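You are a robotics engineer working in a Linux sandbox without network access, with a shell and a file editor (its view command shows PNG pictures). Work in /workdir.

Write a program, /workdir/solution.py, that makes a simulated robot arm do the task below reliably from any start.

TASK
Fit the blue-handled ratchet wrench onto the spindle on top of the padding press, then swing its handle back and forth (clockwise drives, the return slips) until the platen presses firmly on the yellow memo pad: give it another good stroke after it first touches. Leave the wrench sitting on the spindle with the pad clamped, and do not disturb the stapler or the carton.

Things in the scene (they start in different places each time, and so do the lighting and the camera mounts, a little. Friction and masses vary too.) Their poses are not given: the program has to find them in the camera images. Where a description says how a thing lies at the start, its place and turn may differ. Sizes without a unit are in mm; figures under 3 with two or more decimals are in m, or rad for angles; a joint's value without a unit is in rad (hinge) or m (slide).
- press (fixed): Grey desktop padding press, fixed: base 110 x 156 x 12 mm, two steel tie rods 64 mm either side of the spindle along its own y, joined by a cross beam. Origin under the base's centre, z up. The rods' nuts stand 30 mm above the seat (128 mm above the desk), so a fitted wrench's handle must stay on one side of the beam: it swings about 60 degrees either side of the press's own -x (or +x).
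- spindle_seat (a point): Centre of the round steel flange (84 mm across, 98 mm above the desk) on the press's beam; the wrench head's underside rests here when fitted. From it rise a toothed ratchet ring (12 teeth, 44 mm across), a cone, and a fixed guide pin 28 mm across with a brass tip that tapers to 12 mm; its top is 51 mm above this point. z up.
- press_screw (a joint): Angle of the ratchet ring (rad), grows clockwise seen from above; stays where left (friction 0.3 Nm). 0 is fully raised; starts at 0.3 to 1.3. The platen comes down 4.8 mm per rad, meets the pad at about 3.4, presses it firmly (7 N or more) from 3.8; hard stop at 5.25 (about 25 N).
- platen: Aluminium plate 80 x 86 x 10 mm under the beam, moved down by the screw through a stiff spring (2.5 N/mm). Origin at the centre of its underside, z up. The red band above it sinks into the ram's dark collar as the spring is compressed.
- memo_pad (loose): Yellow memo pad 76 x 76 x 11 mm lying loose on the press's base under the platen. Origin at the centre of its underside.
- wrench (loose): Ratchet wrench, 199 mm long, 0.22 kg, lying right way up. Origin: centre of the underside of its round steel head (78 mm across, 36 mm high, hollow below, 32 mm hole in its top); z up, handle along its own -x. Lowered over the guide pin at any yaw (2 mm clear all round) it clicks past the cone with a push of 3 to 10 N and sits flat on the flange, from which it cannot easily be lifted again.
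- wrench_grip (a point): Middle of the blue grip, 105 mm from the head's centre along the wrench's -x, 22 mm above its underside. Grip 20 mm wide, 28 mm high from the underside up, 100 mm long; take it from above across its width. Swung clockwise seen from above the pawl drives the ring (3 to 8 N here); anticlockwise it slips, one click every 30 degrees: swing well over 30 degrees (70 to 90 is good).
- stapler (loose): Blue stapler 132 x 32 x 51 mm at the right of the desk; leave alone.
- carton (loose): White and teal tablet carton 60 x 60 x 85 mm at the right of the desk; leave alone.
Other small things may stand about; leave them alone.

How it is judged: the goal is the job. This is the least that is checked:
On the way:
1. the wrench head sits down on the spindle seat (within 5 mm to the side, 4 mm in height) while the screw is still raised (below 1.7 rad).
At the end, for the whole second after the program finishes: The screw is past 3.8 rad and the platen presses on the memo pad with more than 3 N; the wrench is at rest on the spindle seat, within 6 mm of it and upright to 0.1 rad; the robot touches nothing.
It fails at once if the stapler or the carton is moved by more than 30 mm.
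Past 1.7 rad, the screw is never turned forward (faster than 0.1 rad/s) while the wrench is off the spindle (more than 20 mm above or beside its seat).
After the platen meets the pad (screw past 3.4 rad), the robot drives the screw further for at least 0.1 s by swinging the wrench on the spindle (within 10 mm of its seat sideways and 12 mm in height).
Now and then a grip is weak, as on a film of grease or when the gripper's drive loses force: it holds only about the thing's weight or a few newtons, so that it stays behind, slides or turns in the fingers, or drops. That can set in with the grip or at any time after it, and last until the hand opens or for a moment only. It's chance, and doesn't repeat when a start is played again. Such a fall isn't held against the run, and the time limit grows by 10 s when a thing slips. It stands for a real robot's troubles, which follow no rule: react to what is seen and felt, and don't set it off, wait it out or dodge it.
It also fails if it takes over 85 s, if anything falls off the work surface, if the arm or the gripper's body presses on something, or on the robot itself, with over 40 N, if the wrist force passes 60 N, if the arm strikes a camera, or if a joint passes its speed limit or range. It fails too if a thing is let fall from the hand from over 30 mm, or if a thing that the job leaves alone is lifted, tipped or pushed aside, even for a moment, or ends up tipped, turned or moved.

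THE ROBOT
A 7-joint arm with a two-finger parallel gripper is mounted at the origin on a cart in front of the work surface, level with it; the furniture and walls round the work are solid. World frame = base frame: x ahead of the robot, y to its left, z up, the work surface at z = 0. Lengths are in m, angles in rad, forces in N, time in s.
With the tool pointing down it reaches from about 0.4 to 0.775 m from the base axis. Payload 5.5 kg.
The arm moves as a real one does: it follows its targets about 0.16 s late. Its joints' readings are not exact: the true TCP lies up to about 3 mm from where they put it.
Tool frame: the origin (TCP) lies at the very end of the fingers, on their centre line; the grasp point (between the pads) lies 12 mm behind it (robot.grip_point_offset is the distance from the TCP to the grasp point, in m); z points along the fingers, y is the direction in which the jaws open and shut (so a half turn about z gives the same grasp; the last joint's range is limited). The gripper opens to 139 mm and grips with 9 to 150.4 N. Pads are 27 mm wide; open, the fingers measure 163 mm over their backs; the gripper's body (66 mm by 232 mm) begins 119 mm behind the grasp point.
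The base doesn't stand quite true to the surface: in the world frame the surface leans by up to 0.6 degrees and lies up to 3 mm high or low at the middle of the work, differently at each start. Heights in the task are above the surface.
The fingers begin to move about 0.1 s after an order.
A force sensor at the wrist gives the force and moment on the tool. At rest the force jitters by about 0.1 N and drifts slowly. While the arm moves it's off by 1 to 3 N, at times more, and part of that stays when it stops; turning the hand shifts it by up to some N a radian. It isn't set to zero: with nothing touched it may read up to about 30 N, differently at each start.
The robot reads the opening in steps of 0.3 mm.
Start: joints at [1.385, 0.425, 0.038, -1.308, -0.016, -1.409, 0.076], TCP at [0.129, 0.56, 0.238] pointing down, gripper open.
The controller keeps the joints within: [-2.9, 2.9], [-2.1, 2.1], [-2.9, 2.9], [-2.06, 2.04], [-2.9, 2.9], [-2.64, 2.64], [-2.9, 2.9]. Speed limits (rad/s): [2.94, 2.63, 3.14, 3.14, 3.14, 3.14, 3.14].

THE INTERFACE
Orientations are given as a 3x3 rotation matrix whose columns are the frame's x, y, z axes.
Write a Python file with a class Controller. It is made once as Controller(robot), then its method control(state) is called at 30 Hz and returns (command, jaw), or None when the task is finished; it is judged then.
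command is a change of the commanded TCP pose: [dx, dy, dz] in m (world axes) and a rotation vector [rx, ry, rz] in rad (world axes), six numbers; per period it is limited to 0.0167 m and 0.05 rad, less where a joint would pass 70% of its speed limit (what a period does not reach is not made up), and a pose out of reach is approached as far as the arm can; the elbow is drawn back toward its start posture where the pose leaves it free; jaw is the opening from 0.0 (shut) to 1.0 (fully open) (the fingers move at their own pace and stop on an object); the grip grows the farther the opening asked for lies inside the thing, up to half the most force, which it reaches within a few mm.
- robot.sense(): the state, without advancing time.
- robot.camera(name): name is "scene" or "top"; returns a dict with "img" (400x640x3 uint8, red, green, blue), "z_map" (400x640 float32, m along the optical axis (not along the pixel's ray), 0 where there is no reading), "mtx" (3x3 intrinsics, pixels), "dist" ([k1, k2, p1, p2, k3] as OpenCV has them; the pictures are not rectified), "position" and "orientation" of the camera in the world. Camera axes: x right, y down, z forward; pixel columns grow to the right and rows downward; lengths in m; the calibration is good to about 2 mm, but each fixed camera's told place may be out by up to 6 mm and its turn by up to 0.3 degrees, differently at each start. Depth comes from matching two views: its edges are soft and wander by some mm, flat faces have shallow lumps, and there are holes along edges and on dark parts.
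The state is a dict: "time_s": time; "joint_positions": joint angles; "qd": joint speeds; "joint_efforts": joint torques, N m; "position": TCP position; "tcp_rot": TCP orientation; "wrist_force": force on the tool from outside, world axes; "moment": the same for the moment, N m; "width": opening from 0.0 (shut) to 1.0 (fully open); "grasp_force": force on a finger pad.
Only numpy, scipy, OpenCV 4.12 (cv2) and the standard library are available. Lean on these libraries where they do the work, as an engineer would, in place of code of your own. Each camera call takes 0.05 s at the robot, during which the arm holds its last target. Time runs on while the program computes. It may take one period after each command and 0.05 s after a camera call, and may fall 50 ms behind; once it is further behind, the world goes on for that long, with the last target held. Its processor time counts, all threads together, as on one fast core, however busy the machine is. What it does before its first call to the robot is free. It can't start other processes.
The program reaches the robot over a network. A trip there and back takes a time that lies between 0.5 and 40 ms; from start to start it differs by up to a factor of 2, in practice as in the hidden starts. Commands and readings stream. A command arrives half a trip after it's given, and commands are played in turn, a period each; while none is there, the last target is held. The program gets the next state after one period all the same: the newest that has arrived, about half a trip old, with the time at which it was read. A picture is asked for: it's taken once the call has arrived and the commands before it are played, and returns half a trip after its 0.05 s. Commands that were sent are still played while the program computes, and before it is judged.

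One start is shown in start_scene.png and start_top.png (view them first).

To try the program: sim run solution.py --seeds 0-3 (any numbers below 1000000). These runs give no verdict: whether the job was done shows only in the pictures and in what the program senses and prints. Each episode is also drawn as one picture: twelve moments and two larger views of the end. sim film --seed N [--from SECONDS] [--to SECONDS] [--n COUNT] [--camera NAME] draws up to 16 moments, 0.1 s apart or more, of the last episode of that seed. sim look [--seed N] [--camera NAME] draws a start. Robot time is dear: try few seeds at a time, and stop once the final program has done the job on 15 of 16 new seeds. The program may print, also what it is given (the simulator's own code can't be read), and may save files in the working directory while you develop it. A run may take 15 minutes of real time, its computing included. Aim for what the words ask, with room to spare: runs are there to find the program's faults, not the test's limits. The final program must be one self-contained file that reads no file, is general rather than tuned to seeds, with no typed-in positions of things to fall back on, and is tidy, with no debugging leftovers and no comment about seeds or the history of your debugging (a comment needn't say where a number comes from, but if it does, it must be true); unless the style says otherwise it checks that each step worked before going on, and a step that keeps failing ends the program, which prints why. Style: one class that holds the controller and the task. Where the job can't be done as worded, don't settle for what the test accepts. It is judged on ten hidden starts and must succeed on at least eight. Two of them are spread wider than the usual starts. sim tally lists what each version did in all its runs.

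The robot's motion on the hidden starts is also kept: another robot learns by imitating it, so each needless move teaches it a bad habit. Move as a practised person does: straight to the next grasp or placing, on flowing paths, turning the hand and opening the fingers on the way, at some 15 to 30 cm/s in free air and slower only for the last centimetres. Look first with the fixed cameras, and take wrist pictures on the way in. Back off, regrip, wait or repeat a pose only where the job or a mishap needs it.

View /workdir/start_scene.png

View /workdir/start_top.png

```bash
cd /workdir; ls -la; sim --help; sim run --help; sim film --help; sim look --help; nproc; python3 -V
```

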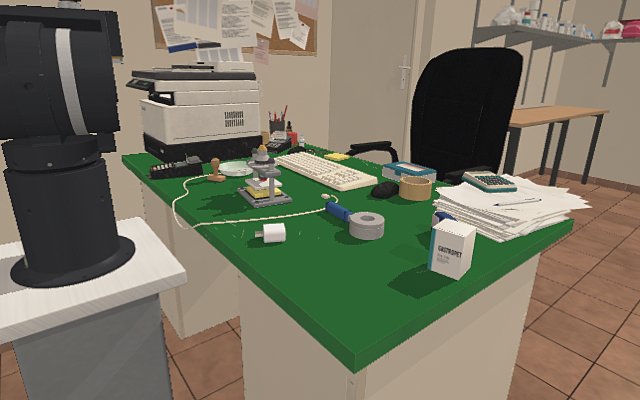

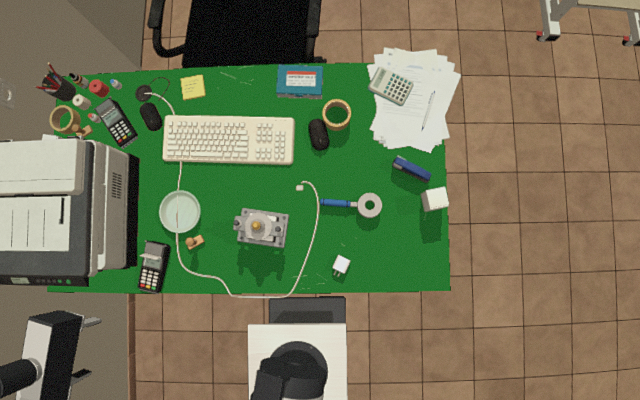

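```text
total 780
drwxr-xr-x  3 agent agent   4096 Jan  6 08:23 .
drwxr-xr-x 23 root  root    4096 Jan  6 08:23 ..
drwxr-xr-x  2 agent agent   4096 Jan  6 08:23 pics
-rw-r--r--  1 agent agent 336331 Jan  1  1970 start_scene.png
-rw-r--r--  1 agent agent 445843 Jan  1  1970 start_top.png
usage: sim [-h] {run,look,film,tally} ...

positional arguments:
  {run,look,film,tally}

options:
  -h, --help            show this help message and exit
usage: sim run [-h] [--seeds SEEDS] [--film] program

positional arguments:
  program

options:
  -h, --help     show this help message and exit
  --seeds SEEDS
  --film
usage: sim film [-h] [--seed SEED] [--from START] [--to STOP] [--n N]
                [--camera CAMERA]

options:
  -h, --help       show this help message and exit
  --seed SEED
  --from START
  --to STOP
  --n N
  --camera CAMERA
usage: sim look [-h] [--seed SEED] [--camera CAMERA]

options:
  -h, --help       show this help message and exit
  --seed SEED
  --camera CAMERA
4
Python 3.13.15
```

```bash
cd /workdir; mkdir -p data; cat > cap.py <<'E'
import numpy as np, pickle, time, os
class Controller:
    def __init__(s, robot):
        s.r=robot
        st=robot.sense()
        d={'st':st,'cams':[]}
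        for n in ['top','scene']*3:
            c=robot.camera(n); c['name']=n; d['cams'].append(c)
        k=len([f for f in os.listdir('data') if f.startswith('cap')])
        pickle.dump(d,open(f'data/cap{k}.pkl','wb'))
        print(k, st, [a for a in dir(robot) if not a.startswith('_')], robot.grip_point_offset)
        for c in d['cams'][:2]: print({a:b for a,b in c.items() if a not in('img','z_map')})
    def control(s,state): return None
E
sim run cap.py --seeds 0-5; ls pics data; sim tally
```

```text
seed 0: ran (1.63 s)
  peaks (forces smoothed over 0.04 s; joint_speed as a share of its limit): {'wrist_N': 0.03, 'joint_speed': 0.0}
  printed:
    2 {'time_s': 0.0, 'joint_positions': array([ 1.38458746,  0.42477873,  0.0376962 , -1.30897788, -0.01553532,
           -1.40883474,  0.07642431]), 'qd': array([-0.00290233, -0.00136136, -0.00234388, -0.00017756,  0.00117346,
            0.00466608,  0.00038561]), 'joint_efforts': array([-5.71189828e-03, -7.26729569e+01, -3.16090812e+00,  2.57504497e+01,
           -1.84614729e+00, -4.31636140e-02,  4.59740878e-03]), 'position': array([0.12855342, 0.56008128, 0.23822704]), 'tcp_rot': array([[ 2.23854776e-01,  9.74622463e-01, -3.05774806e-04],
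           [ 9.74622241e-01, -2.23854936e-01, -6.74124879e-04],
           [-7.25466450e-04, -1.47108853e-04, -9.99999726e-01]]), 'wrist_force': array([  5.64426933,  10.89211519, -18.24708826]), 'moment': array([ 0.28283947, -0.35051179, -0.12512293]), 'grasp_force': 0.0, 'width': 1.0001441961067052} ['PlanningError', 'camera', 'grip_point_offset', 'sense'] 0.0115
    {'mtx': array([[428.09319474,   0.        , 319.6301228 ],
           [  0.        , 428.09319474, 209.77405482],
           [  0.        ,   0.        ,   1.        ]]), 'dist': array([-0.11774175,  0.        ,  0.        ,  0.        ,  0.        ]), 'position': array([ 0.40684104, -0.08743052,  1.39770461]), 'orientation': array([[ 0.0026723 , -0.99596569,  0.08969511],
           [-0.99998908, -0.00231773,  0.004057  ],
           [-0.00383275, -0.08970497, -0.99596101]]), 'name': 'top'}
    {'mtx': array([[371.18034353,   0.        , 323.6404263 ],
           [  0.        , 371.18034353, 187.36837576],
           [  0.        ,   0.        ,   1.        ]]), 'dist': array([-0.00673413,  0.        ,  0.        ,  0.        ,  0.        ]), 'position': array([-0.014445  , -0.77591802,  0.35673971]), 'orientation': array([[ 0.78255443, -0.21536778,  0.58414492],
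           [-0.62162015, -0.21814873,  0.75232939],
           [-0.03459704, -0.95185495, -0.30459021]]), 'name': 'scene'}
seed 1: ran (1.64 s)
  peaks (forces smoothed over 0.04 s; joint_speed as a share of its limit): {'wrist_N': 0.06, 'joint_speed': 0.0}
  printed:
    1 {'time_s': 0.0, 'joint_positions': array([ 1.38460835,  0.42479225,  0.0376786 , -1.30833391, -0.01552354,
           -1.40879869,  0.07639352]), 'qd': array([-0.00239182, -0.00027089,  0.00317732,  0.00342988,  0.00154872,
            0.0005347 ,  0.00144222]), 'joint_efforts': array([-5.49193507e-01, -7.21374497e+01, -3.30241241e+00,  2.86877871e+01,
           -1.89545780e+00,  1.43714063e-02,  4.51014125e-03]), 'position': array([0.12860131, 0.56041886, 0.23846252]), 'tcp_rot': array([[ 2.23831681e-01,  9.74627793e-01, -2.09884294e-04],
           [ 9.74627814e-01, -2.23831689e-01, -1.48791058e-05],
           [-6.14803459e-05, -2.01228655e-04, -9.99999978e-01]]), 'wrist_force': array([  1.63412531, -10.35252139,  -4.70441532]), 'moment': array([-0.11520378,  0.01601319, -0.10447469]), 'grasp_force': 0.0, 'width': 1.0001441961067052} ['PlanningError', 'camera', 'grip_point_offset', 'sense'] 0.0115
    {'mtx': array([[428.09319474,   0.        , 319.6301228 ],
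           [  0.        , 428.09319474, 209.77405482],
           [  0.        ,   0.        ,   1.        ]]), 'dist': array([-0.11774175,  0.        ,  0.        ,  0.        ,  0.        ]), 'position': array([ 0.41789125, -0.08958009,  1.39116106]), 'orientation': array([[-0.01923268, -0.99818576,  0.05705515],
           [-0.9997968 ,  0.01885633, -0.00712734],
           [ 0.00603856, -0.05718063, -0.99834559]]), 'name': 'top'}
    {'mtx': array([[371.18034353,   0.        , 323.6404263 ],
           [  0.        , 371.18034353, 187.36837576],
           [  0.        ,   0.        ,   1.        ]]), 'dist': array([-0.00673413,  0.        ,  0.        ,  0.        ,  0.        ]), 'position': array([ 0.00466701, -0.75533897,  0.36487156]), 'orientation': array([[ 0.78090786, -0.20546763,  0.5898864 ],
           [-0.62457645, -0.24272372,  0.74228664],
           [-0.00933646, -0.94808663, -0.3178751 ]]), 'name': 'scene'}
seed 2: ran (1.65 s)
  peaks (forces smoothed over 0.04 s; joint_speed as a share of its limit): {'wrist_N': 0.05, 'joint_speed': 0.0}
  printed:
    3 {'time_s': 0.0, 'joint_positions': array([ 1.38462247,  0.4247926 ,  0.03768365, -1.30897905, -0.01554962,
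           -1.40878032,  0.07640395]), 'qd': array([ 0.00175306,  0.00085904,  0.00178088, -0.00195257,  0.00159823,
            0.00055179,  0.00050292]), 'joint_efforts': array([ 1.23225103e-01, -7.27906613e+01, -3.13153857e+00,  2.57322246e+01,
           -1.83167918e+00, -5.43822151e-02, -9.11023660e-04]), 'position': array([0.12855002, 0.56010465, 0.23822009]), 'tcp_rot': array([[ 2.23809703e-01,  9.74632822e-01, -2.81371031e-04],
           [ 9.74632622e-01, -2.23809841e-01, -6.38157559e-04],
           [-6.84942908e-04, -1.31407532e-04, -9.99999757e-01]]), 'wrist_force': array([ -0.42161558,  -3.97064793, -15.65084153]), 'moment': array([ 0.1098735 ,  0.23222873, -0.06420835]), 'grasp_force': 0.0, 'width': 1.0001441961067052} ['PlanningError', 'camera', 'grip_point_offset', 'sense'] 0.0115
    {'mtx': array([[428.09319474,   0.        , 319.6301228 ],
           [  0.        , 428.09319474, 209.77405482],
           [  0.        ,   0.        ,   1.        ]]), 'dist': array([-0.11774175,  0.        ,  0.        ,  0.        ,  0.        ]), 'position': array([ 0.39015058, -0.107711  ,  1.41847032]), 'orientation': array([[-0.02934789, -0.99562896,  0.08866613],
           [-0.9994925 ,  0.03032925,  0.0097409 ],
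           [-0.0123875 , -0.08833526, -0.99601377]]), 'name': 'top'}
    {'mtx': array([[371.18034353,   0.        , 323.6404263 ],
           [  0.        , 371.18034353, 187.36837576],
           [  0.        ,   0.        ,   1.        ]]), 'dist': array([-0.00673413,  0.        ,  0.        ,  0.        ,  0.        ]), 'position': array([-0.01981083, -0.77674061,  0.36009216]), 'orientation': array([[ 0.78413375, -0.19441901,  0.58935177],
           [-0.62059103, -0.24720476,  0.74414822],
           [ 0.001014  , -0.94925816, -0.31449629]]), 'name': 'scene'}
seed 3: ran (1.65 s)
  peaks (forces smoothed over 0.04 s; joint_speed as a share of its limit): {'wrist_N': 0.04, 'joint_speed': 0.0}
  printed:
    0 {'time_s': 0.0, 'joint_positions': array([ 1.38460221,  0.42478906,  0.03765946, -1.30898125, -0.01552047,
           -1.40880246,  0.07640879]), 'qd': array([ 2.68022668e-04,  1.48040244e-03, -3.50351571e-04, -1.59152220e-03,
           -5.18312920e-05, -1.68797185e-03,  1.49945300e-04]), 'joint_efforts': array([ 6.26702851e-01, -7.26048416e+01, -2.85549878e+00,  2.57538769e+01,
           -1.76982590e+00, -3.19854867e-02,  5.71608165e-03]), 'position': array([0.12855976, 0.56008794, 0.23822079]), 'tcp_rot': array([[ 2.23860197e-01,  9.74621219e-01, -3.03020244e-04],
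           [ 9.74621009e-01, -2.23860353e-01, -6.56305760e-04],
           [-7.07483738e-04, -1.48409160e-04, -9.99999739e-01]]), 'wrist_force': array([ 5.13163799, -0.03111492,  0.45875821]), 'moment': array([-0.00109932, -0.07297646, -0.04727887]), 'grasp_force': 0.0, 'width': 1.0001441961067052} ['PlanningError', 'camera', 'grip_point_offset', 'sense'] 0.0115
    {'mtx': array([[428.09319474,   0.        , 319.6301228 ],
           [  0.        , 428.09319474, 209.77405482],
           [  0.        ,   0.        ,   1.        ]]), 'dist': array([-0.11774175,  0.        ,  0.        ,  0.        ,  0.        ]), 'position': array([ 0.39387539, -0.10235909,  1.41073993]), 'orientation': array([[-0.01244591, -0.99647886,  0.08291547],
           [-0.9999017 ,  0.01293828,  0.00540345],
           [-0.00645721, -0.08284007, -0.99654193]]), 'name': 'top'}
    {'mtx': array([[371.18034353,   0.        , 323.6404263 ],
           [  0.        , 371.18034353, 187.36837576],
           [  0.        ,   0.        ,   1.        ]]), 'dist': array([-0.00673413,  0.        ,  0.        ,  0.        ,  0.        ]), 'position': array([-0.01324108, -0.76359688,  0.36109539]), 'orientation': array([[ 0.80046386, -0.15743657,  0.57833497],
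           [-0.59854322, -0.26095887,  0.75739454],
           [ 0.03168004, -0.95242543, -0.30312074]]), 'name': 'scene'}
seed 4: ran (1.63 s)
  peaks (forces smoothed over 0.04 s; joint_speed as a share of its limit): {'wrist_N': 0.06, 'joint_speed': 0.0}
  printed:
    4 {'time_s': 0.0, 'joint_positions': array([ 1.38461044,  0.42479007,  0.03768234, -1.30897014, -0.01552339,
           -1.40880835,  0.07637532]), 'qd': array([-0.00081047, -0.00147665, -0.00140237,  0.00114513,  0.00127137,
           -0.00113256,  0.00017255]), 'joint_efforts': array([-4.01862026e-01, -7.20779800e+01, -3.23124768e+00,  2.58389260e+01,
           -1.88190086e+00,  1.78896497e-02, -2.15331521e-03]), 'position': array([0.12854486, 0.56009658, 0.23822343]), 'tcp_rot': array([[ 2.23798929e-01,  9.74635288e-01, -3.08798638e-04],
           [ 9.74635083e-01, -2.23799089e-01, -6.50816108e-04],
           [-7.03417199e-04, -1.55314037e-04, -9.99999741e-01]]), 'wrist_force': array([-12.75960475,  -1.05765304,  -3.86506943]), 'moment': array([ 0.02532586,  0.3937031 , -0.12315168]), 'grasp_force': 0.0, 'width': 1.0001441961067052} ['PlanningError', 'camera', 'grip_point_offset', 'sense'] 0.0115
    {'mtx': array([[428.09319474,   0.        , 319.6301228 ],
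           [  0.        , 428.09319474, 209.77405482],
           [  0.        ,   0.        ,   1.        ]]), 'dist': array([-0.11774175,  0.        ,  0.        ,  0.        ,  0.        ]), 'position': array([ 0.41672138, -0.08968543,  1.39061817]), 'orientation': array([[-0.03282812, -0.99575024,  0.08604518],
           [-0.99943176,  0.03204666, -0.01044803],
           [ 0.00764617, -0.08633928, -0.99623645]]), 'name': 'top'}
    {'mtx': array([[371.18034353,   0.        , 323.6404263 ],
           [  0.        , 371.18034353, 187.36837576],
           [  0.        ,   0.        ,   1.        ]]), 'dist': array([-0.00673413,  0.        ,  0.        ,  0.        ,  0.        ]), 'position': array([-0.00085385, -0.75105378,  0.38923232]), 'orientation': array([[ 7.80032255e-01, -2.18870430e-01,  5.86212773e-01],
           [-6.25739187e-01, -2.73418383e-01,  7.30542851e-01],
           [ 3.87121241e-04, -9.36663292e-01, -3.50230963e-01]]), 'name': 'scene'}
seed 5: ran (1.65 s)
  peaks (forces smoothed over 0.04 s; joint_speed as a share of its limit): {'wrist_N': 0.06, 'joint_speed': 0.0}
  printed:
    5 {'time_s': 0.0, 'joint_positions': array([ 1.38460947,  0.42477476,  0.03767701, -1.30900394, -0.01552406,
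           -1.40882102,  0.0763705 ]), 'qd': array([-1.35894464e-03, -2.59502770e-03,  7.82771616e-04, -1.91176952e-05,
            1.32248739e-03, -3.93575515e-03, -1.67466051e-03]), 'joint_efforts': array([ 1.71732765e-02, -7.28810458e+01, -3.19653789e+00,  2.57106342e+01,
           -1.85082328e+00, -6.81177832e-02,  6.77454771e-03]), 'position': array([0.12854512, 0.56007399, 0.23821978]), 'tcp_rot': array([[ 2.23799304e-01,  9.74635201e-01, -3.10154333e-04],
           [ 9.74634974e-01, -2.23799469e-01, -6.82221700e-04],
           [-7.34329659e-04, -1.49606518e-04, -9.99999719e-01]]), 'wrist_force': array([  2.51070392, -12.81793901,  -2.49970704]), 'moment': array([-0.74920283, -0.24468166,  0.52840596]), 'grasp_force': 0.0, 'width': 1.0001441961067052} ['PlanningError', 'camera', 'grip_point_offset', 'sense'] 0.0115
    {'mtx': array([[428.09319474,   0.        , 319.6301228 ],
           [  0.        , 428.09319474, 209.77405482],
           [  0.        ,   0.        ,   1.        ]]), 'dist': array([-0.11774175,  0.        ,  0.        ,  0.        ,  0.        ]), 'position': array([ 0.38324882, -0.10412349,  1.41620944]), 'orientation': array([[-0.01983406, -0.995023  ,  0.09765158],
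           [-0.9997819 ,  0.02037769,  0.00457272],
           [-0.00653987, -0.09753959, -0.99521016]]), 'name': 'top'}
    {'mtx': array([[371.18034353,   0.        , 323.6404263 ],
           [  0.        , 371.18034353, 187.36837576],
           [  0.        ,   0.        ,   1.        ]]), 'dist': array([-0.00673413,  0.        ,  0.        ,  0.        ,  0.        ]), 'position': array([-0.00753962, -0.74931721,  0.35264368]), 'orientation': array([[ 0.77097958, -0.19327733,  0.60682317],
           [-0.63657275, -0.20526707,  0.74339799],
           [-0.01912117, -0.95943176, -0.2812918 ]]), 'name': 'scene'}
6 run
data:
cap0.pkl
cap1.pkl
cap2.pkl
cap3.pkl
cap4.pkl
cap5.pkl

pics:
version 1, cap.py: 6 runs, on seeds 0-5; peak wrist force 0 N, highest fall 0 mm, largest shift of a thing to be left alone 0 mm
The program as it stands hasn't run.
```

```bash
cd /workdir; python3 -c "import matplotlib; print(matplotlib.__version__)"; cat > lib.py <<'E'
import numpy as np, cv2, pickle
def cloud(c):
    h,w=c['z_map'].shape
    u,v=np.meshgrid(np.arange(w,dtype=np.float32),np.arange(h,dtype=np.float32))
    n=cv2.undistortPointsIter(np.stack([u,v],-1).reshape(-1,1,2),c['mtx'],c['dist'],None,None,(3,20,1e-9)).reshape(h,w,2)
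    r=np.dstack([n,np.ones((h,w))])@c['orientation'].T
    return c['position']+r*c['z_map'][...,None], r
def proj(c,P):
    R=c['orientation'].T
    p,_=cv2.projectPoints(np.asarray(P,float).reshape(-1,3),cv2.Rodrigues(R)[0],-R@c['position'],c['mtx'],c['dist'])
    return p.reshape(-1,2)
def load(k): return pickle.load(open(f'data/cap{k}.pkl','rb'))
E
cat > v.py <<'E'
from lib import *
rows=[]
for k in range(6):
    d=load(k); rows.append(d['cams'][0]['img'][40:320,130:470])
im=np.vstack([np.hstack(rows[:3]),np.hstack(rows[3:])])
cv2.imwrite('a.png',cv2.resize(im,None,fx=1.8,fy=1.8,interpolation=cv2.INTER_CUBIC)[...,::-1])
rows=[]
for k in range(6):
    d=load(k); rows.append(d['cams'][1]['img'][110:310,170:510])
im=np.vstack([np.hstack(rows[:2]),np.hstack(rows[2:4]),np.hstack(rows[4:])])
cv2.imwrite('b.png',cv2.resize(im,None,fx=2.5,fy=2.5,interpolation=cv2.INTER_CUBIC)[...,::-1])
E
python3 v.py
```

View /workdir/a.png

View /workdir/b.png

```text
Traceback (most recent call last):
  File "<string>", line 1, in <module>
    import matplotlib; print(matplotlib.__version__)
    ^^^^^^^^^^^^^^^^^
ModuleNotFoundError: No module named 'matplotlib'
```

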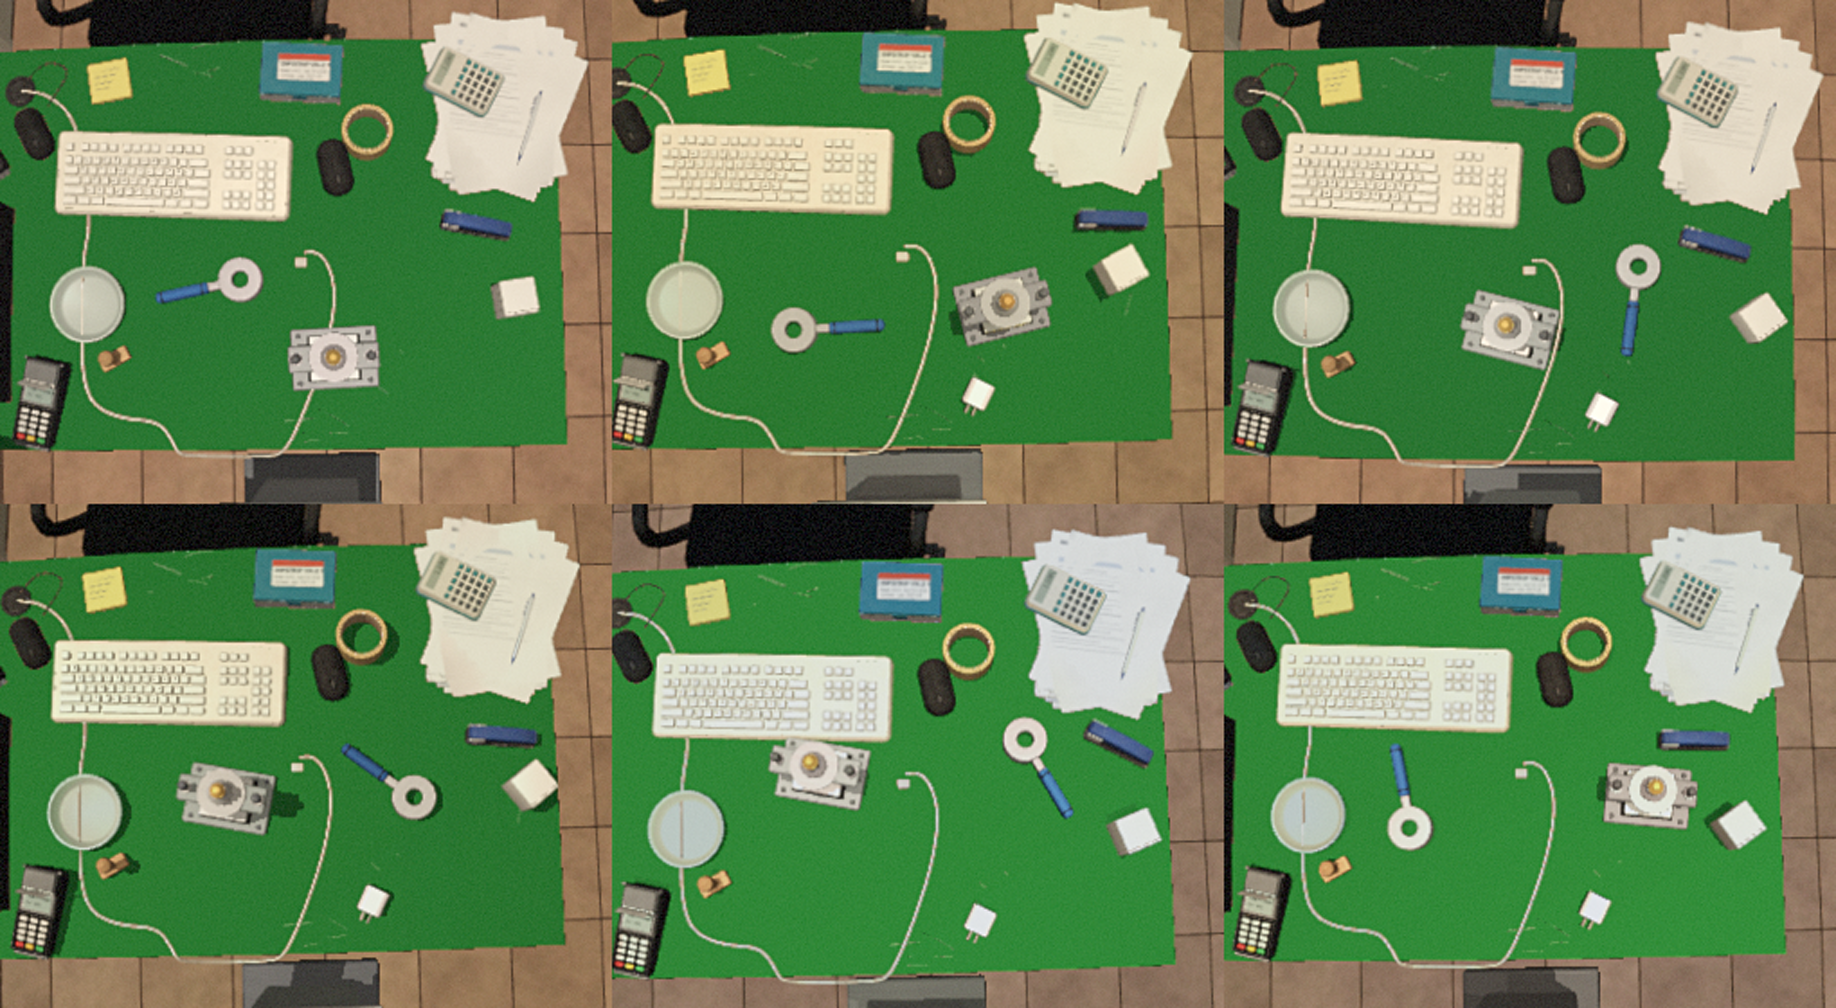

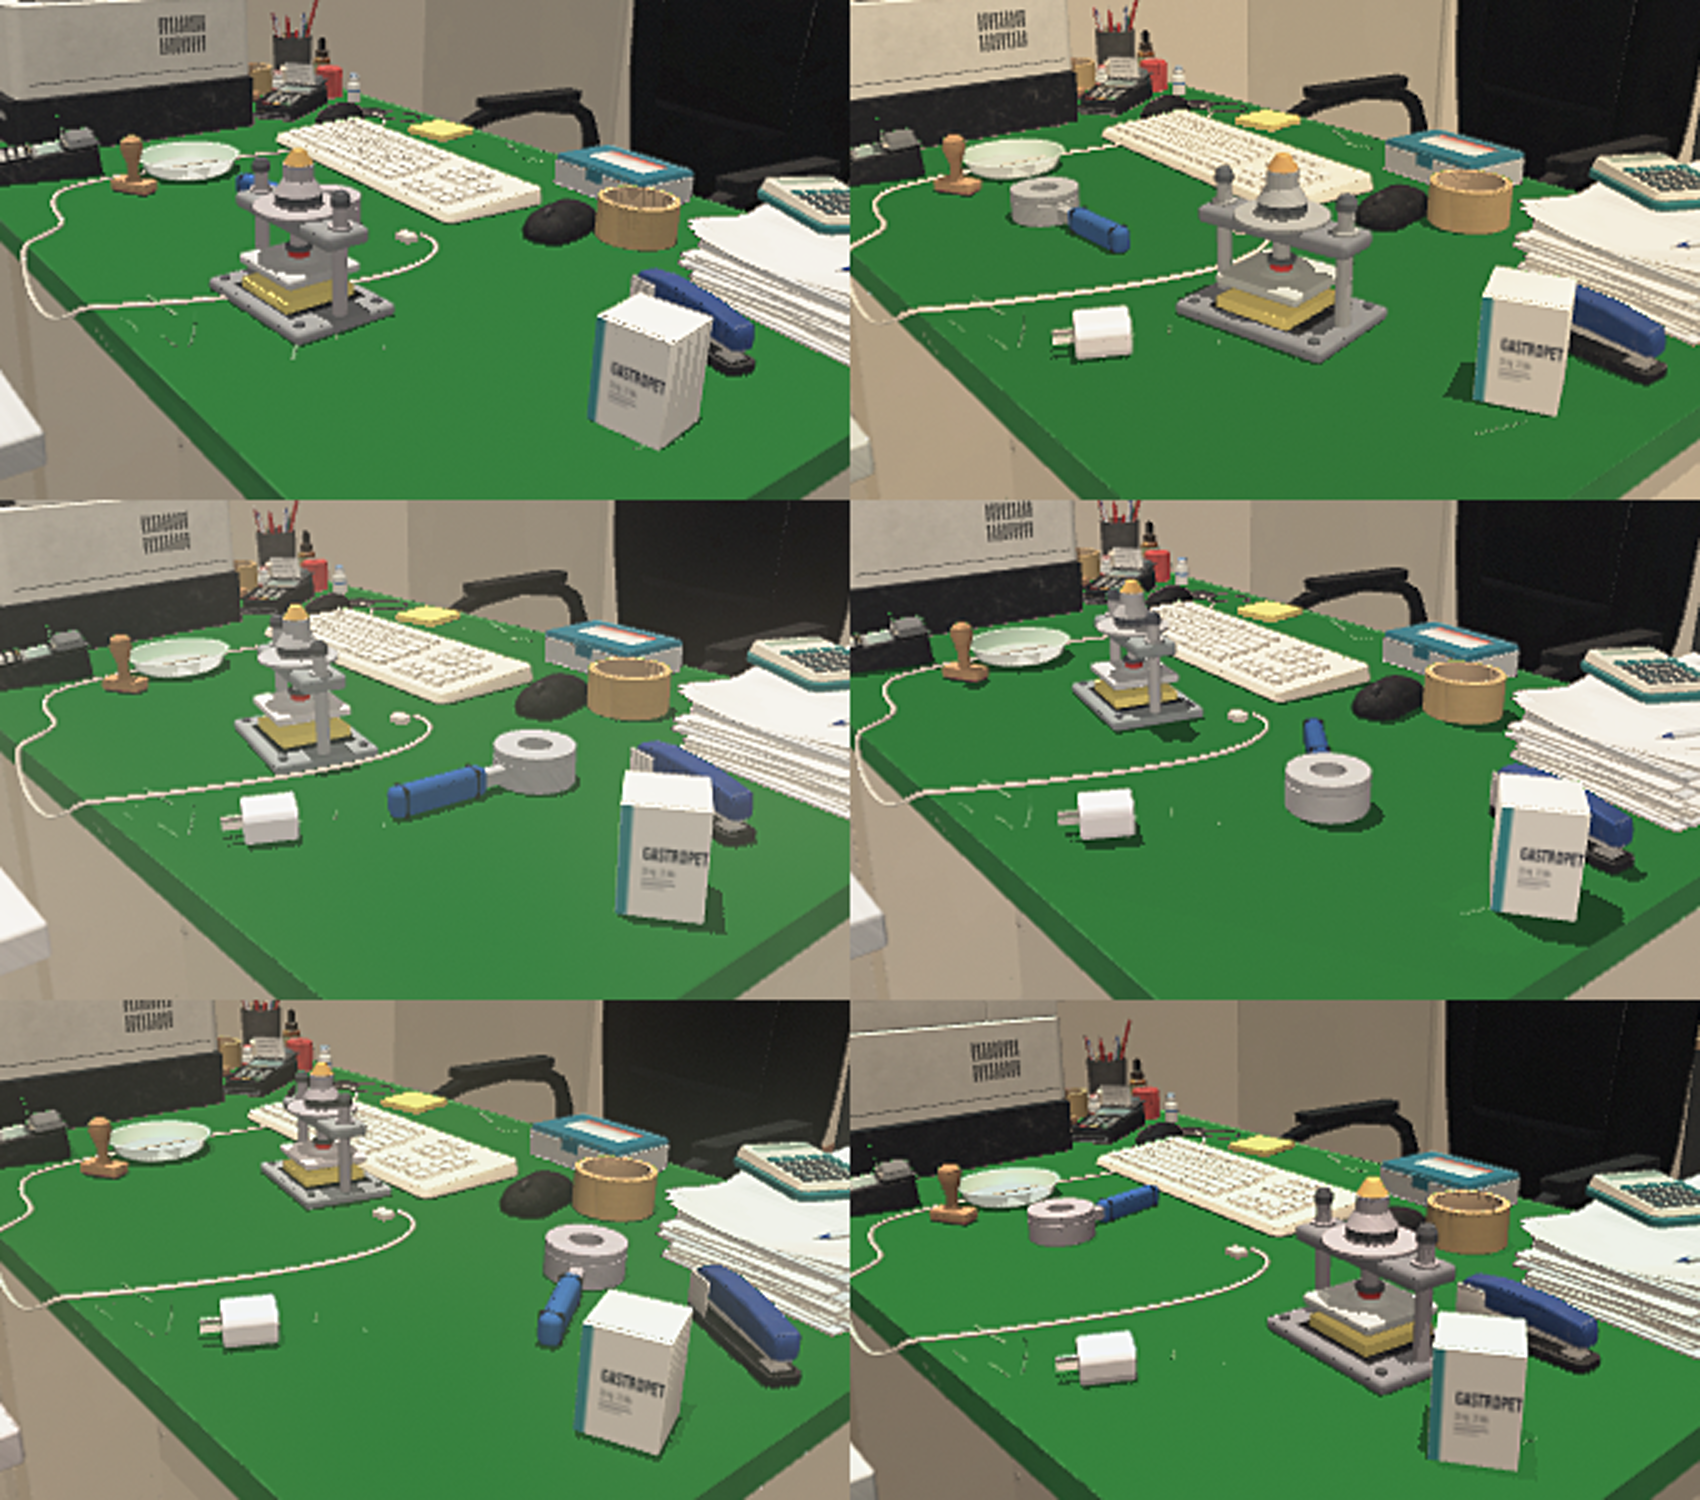

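```bash
cd /workdir; cat > v.py <<'E'
from lib import *
for cam,sl,f,o in [(0,np.s_[130:290,190:460],3.2,'a.png'),(1,np.s_[120:290,230:500],3.2,'b.png')]:
  rows=[]
  for k in [0,1,4]:
    c=load(k)['cams'][cam]; P,_=cloud(c)
    z=cv2.applyColorMap(np.clip((P[...,2]+.02)/.18*255,0,255).astype(np.uint8),cv2.COLORMAP_TURBO); z[c['z_map']==0]=0
    rows.append(np.hstack([c['img'][...,::-1][sl],z[sl]]))
  cv2.imwrite(o,cv2.resize(np.vstack(rows),None,fx=f,fy=f,interpolation=cv2.INTER_NEAREST))
for k in range(6):
  d=load(k)
  for c in d['cams'][:4]:
    P,_=cloud(c); im=c['img'].astype(int)
    m=(im[...,1]>im[...,0]+40)&(im[...,1]>im[...,2]+30)&(c['z_map']>0)&(abs(P[...,2])<.02)&(P[...,0]>.33)&(P[...,0]<.75)&(abs(P[...,1]+.1)<.4)
    m=cv2.erode(m.astype(np.uint8),np.ones((5,5)))>0
    Q=P[m]; A=np.c_[Q[:,:2]-[.55,-.05],np.ones(len(Q))]; x=np.linalg.lstsq(A,Q[:,2],rcond=None)[0]
    print(k,c['name'],np.round(x*1000,1),np.std(A@x-Q[:,2])*1000)
  print(np.std((d['cams'][0]['z_map']-d['cams'][2]['z_map'])[240:280,350:440]))
E
python3 v.py
```

View /workdir/a.png

View /workdir/b.png

```text
0 top [ 6.8 -1.9  4.4] 3.782547425940492
0 scene [11.3  0.6 -6.4] 1.536428093809121
0 top [ 8.1 -2.6  4.4] 3.6687550535419384
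0 scene [12.8  1.2 -6. ] 1.3936685792574466
0.11868452
1 top [-10.2   3.   -0.6] 3.6759897309147176
1 scene [-9.3  3.7 -2.8] 1.4635762623142792
1 top [-10.5   3.5  -0.7] 3.484089352323182
1 scene [-9.   4.6 -2.6] 1.4604273548684814
0.1900818
2 top [-0.5  5.9  4.8] 3.593617923664807
2 scene [-5.5 10.2  6.9] 1.5008641880520195
2 top [-0.1  5.9  4.9] 3.625353674252567
2 scene [-6.4 10.4  6.9] 1.3904234380176295
0.12434887
3 top [ 4.7 10.1  2.6] 3.644203400399524
3 scene [-0.9 13.8  0.1] 1.6555803718100335
3 top [5.5 9.1 2.7] 3.7440568708916895
3 scene [-0.1 12.9 -0.2] 1.6119981590061403
0.11032512
4 top [-7.9 -1.2 -2.5] 3.6622181379830554
4 scene [-8.8 -2.4  3.3] 1.6428890263944593
4 top [-7.4 -1.  -2.3] 3.589016539311853
4 scene [-9.4 -2.1  3.2] 1.5565580719218175
0.14257865
5 top [ 0.6  9.1 -5. ] 3.7100716813951164
5 scene [-2.2  7.2 -1.6] 1.4540100449347952
5 top [-0.7  7.7 -5.3] 3.6441684542078425
5 scene [-2.2  7.3 -1.5] 1.5124564832966152
0.17115001
```

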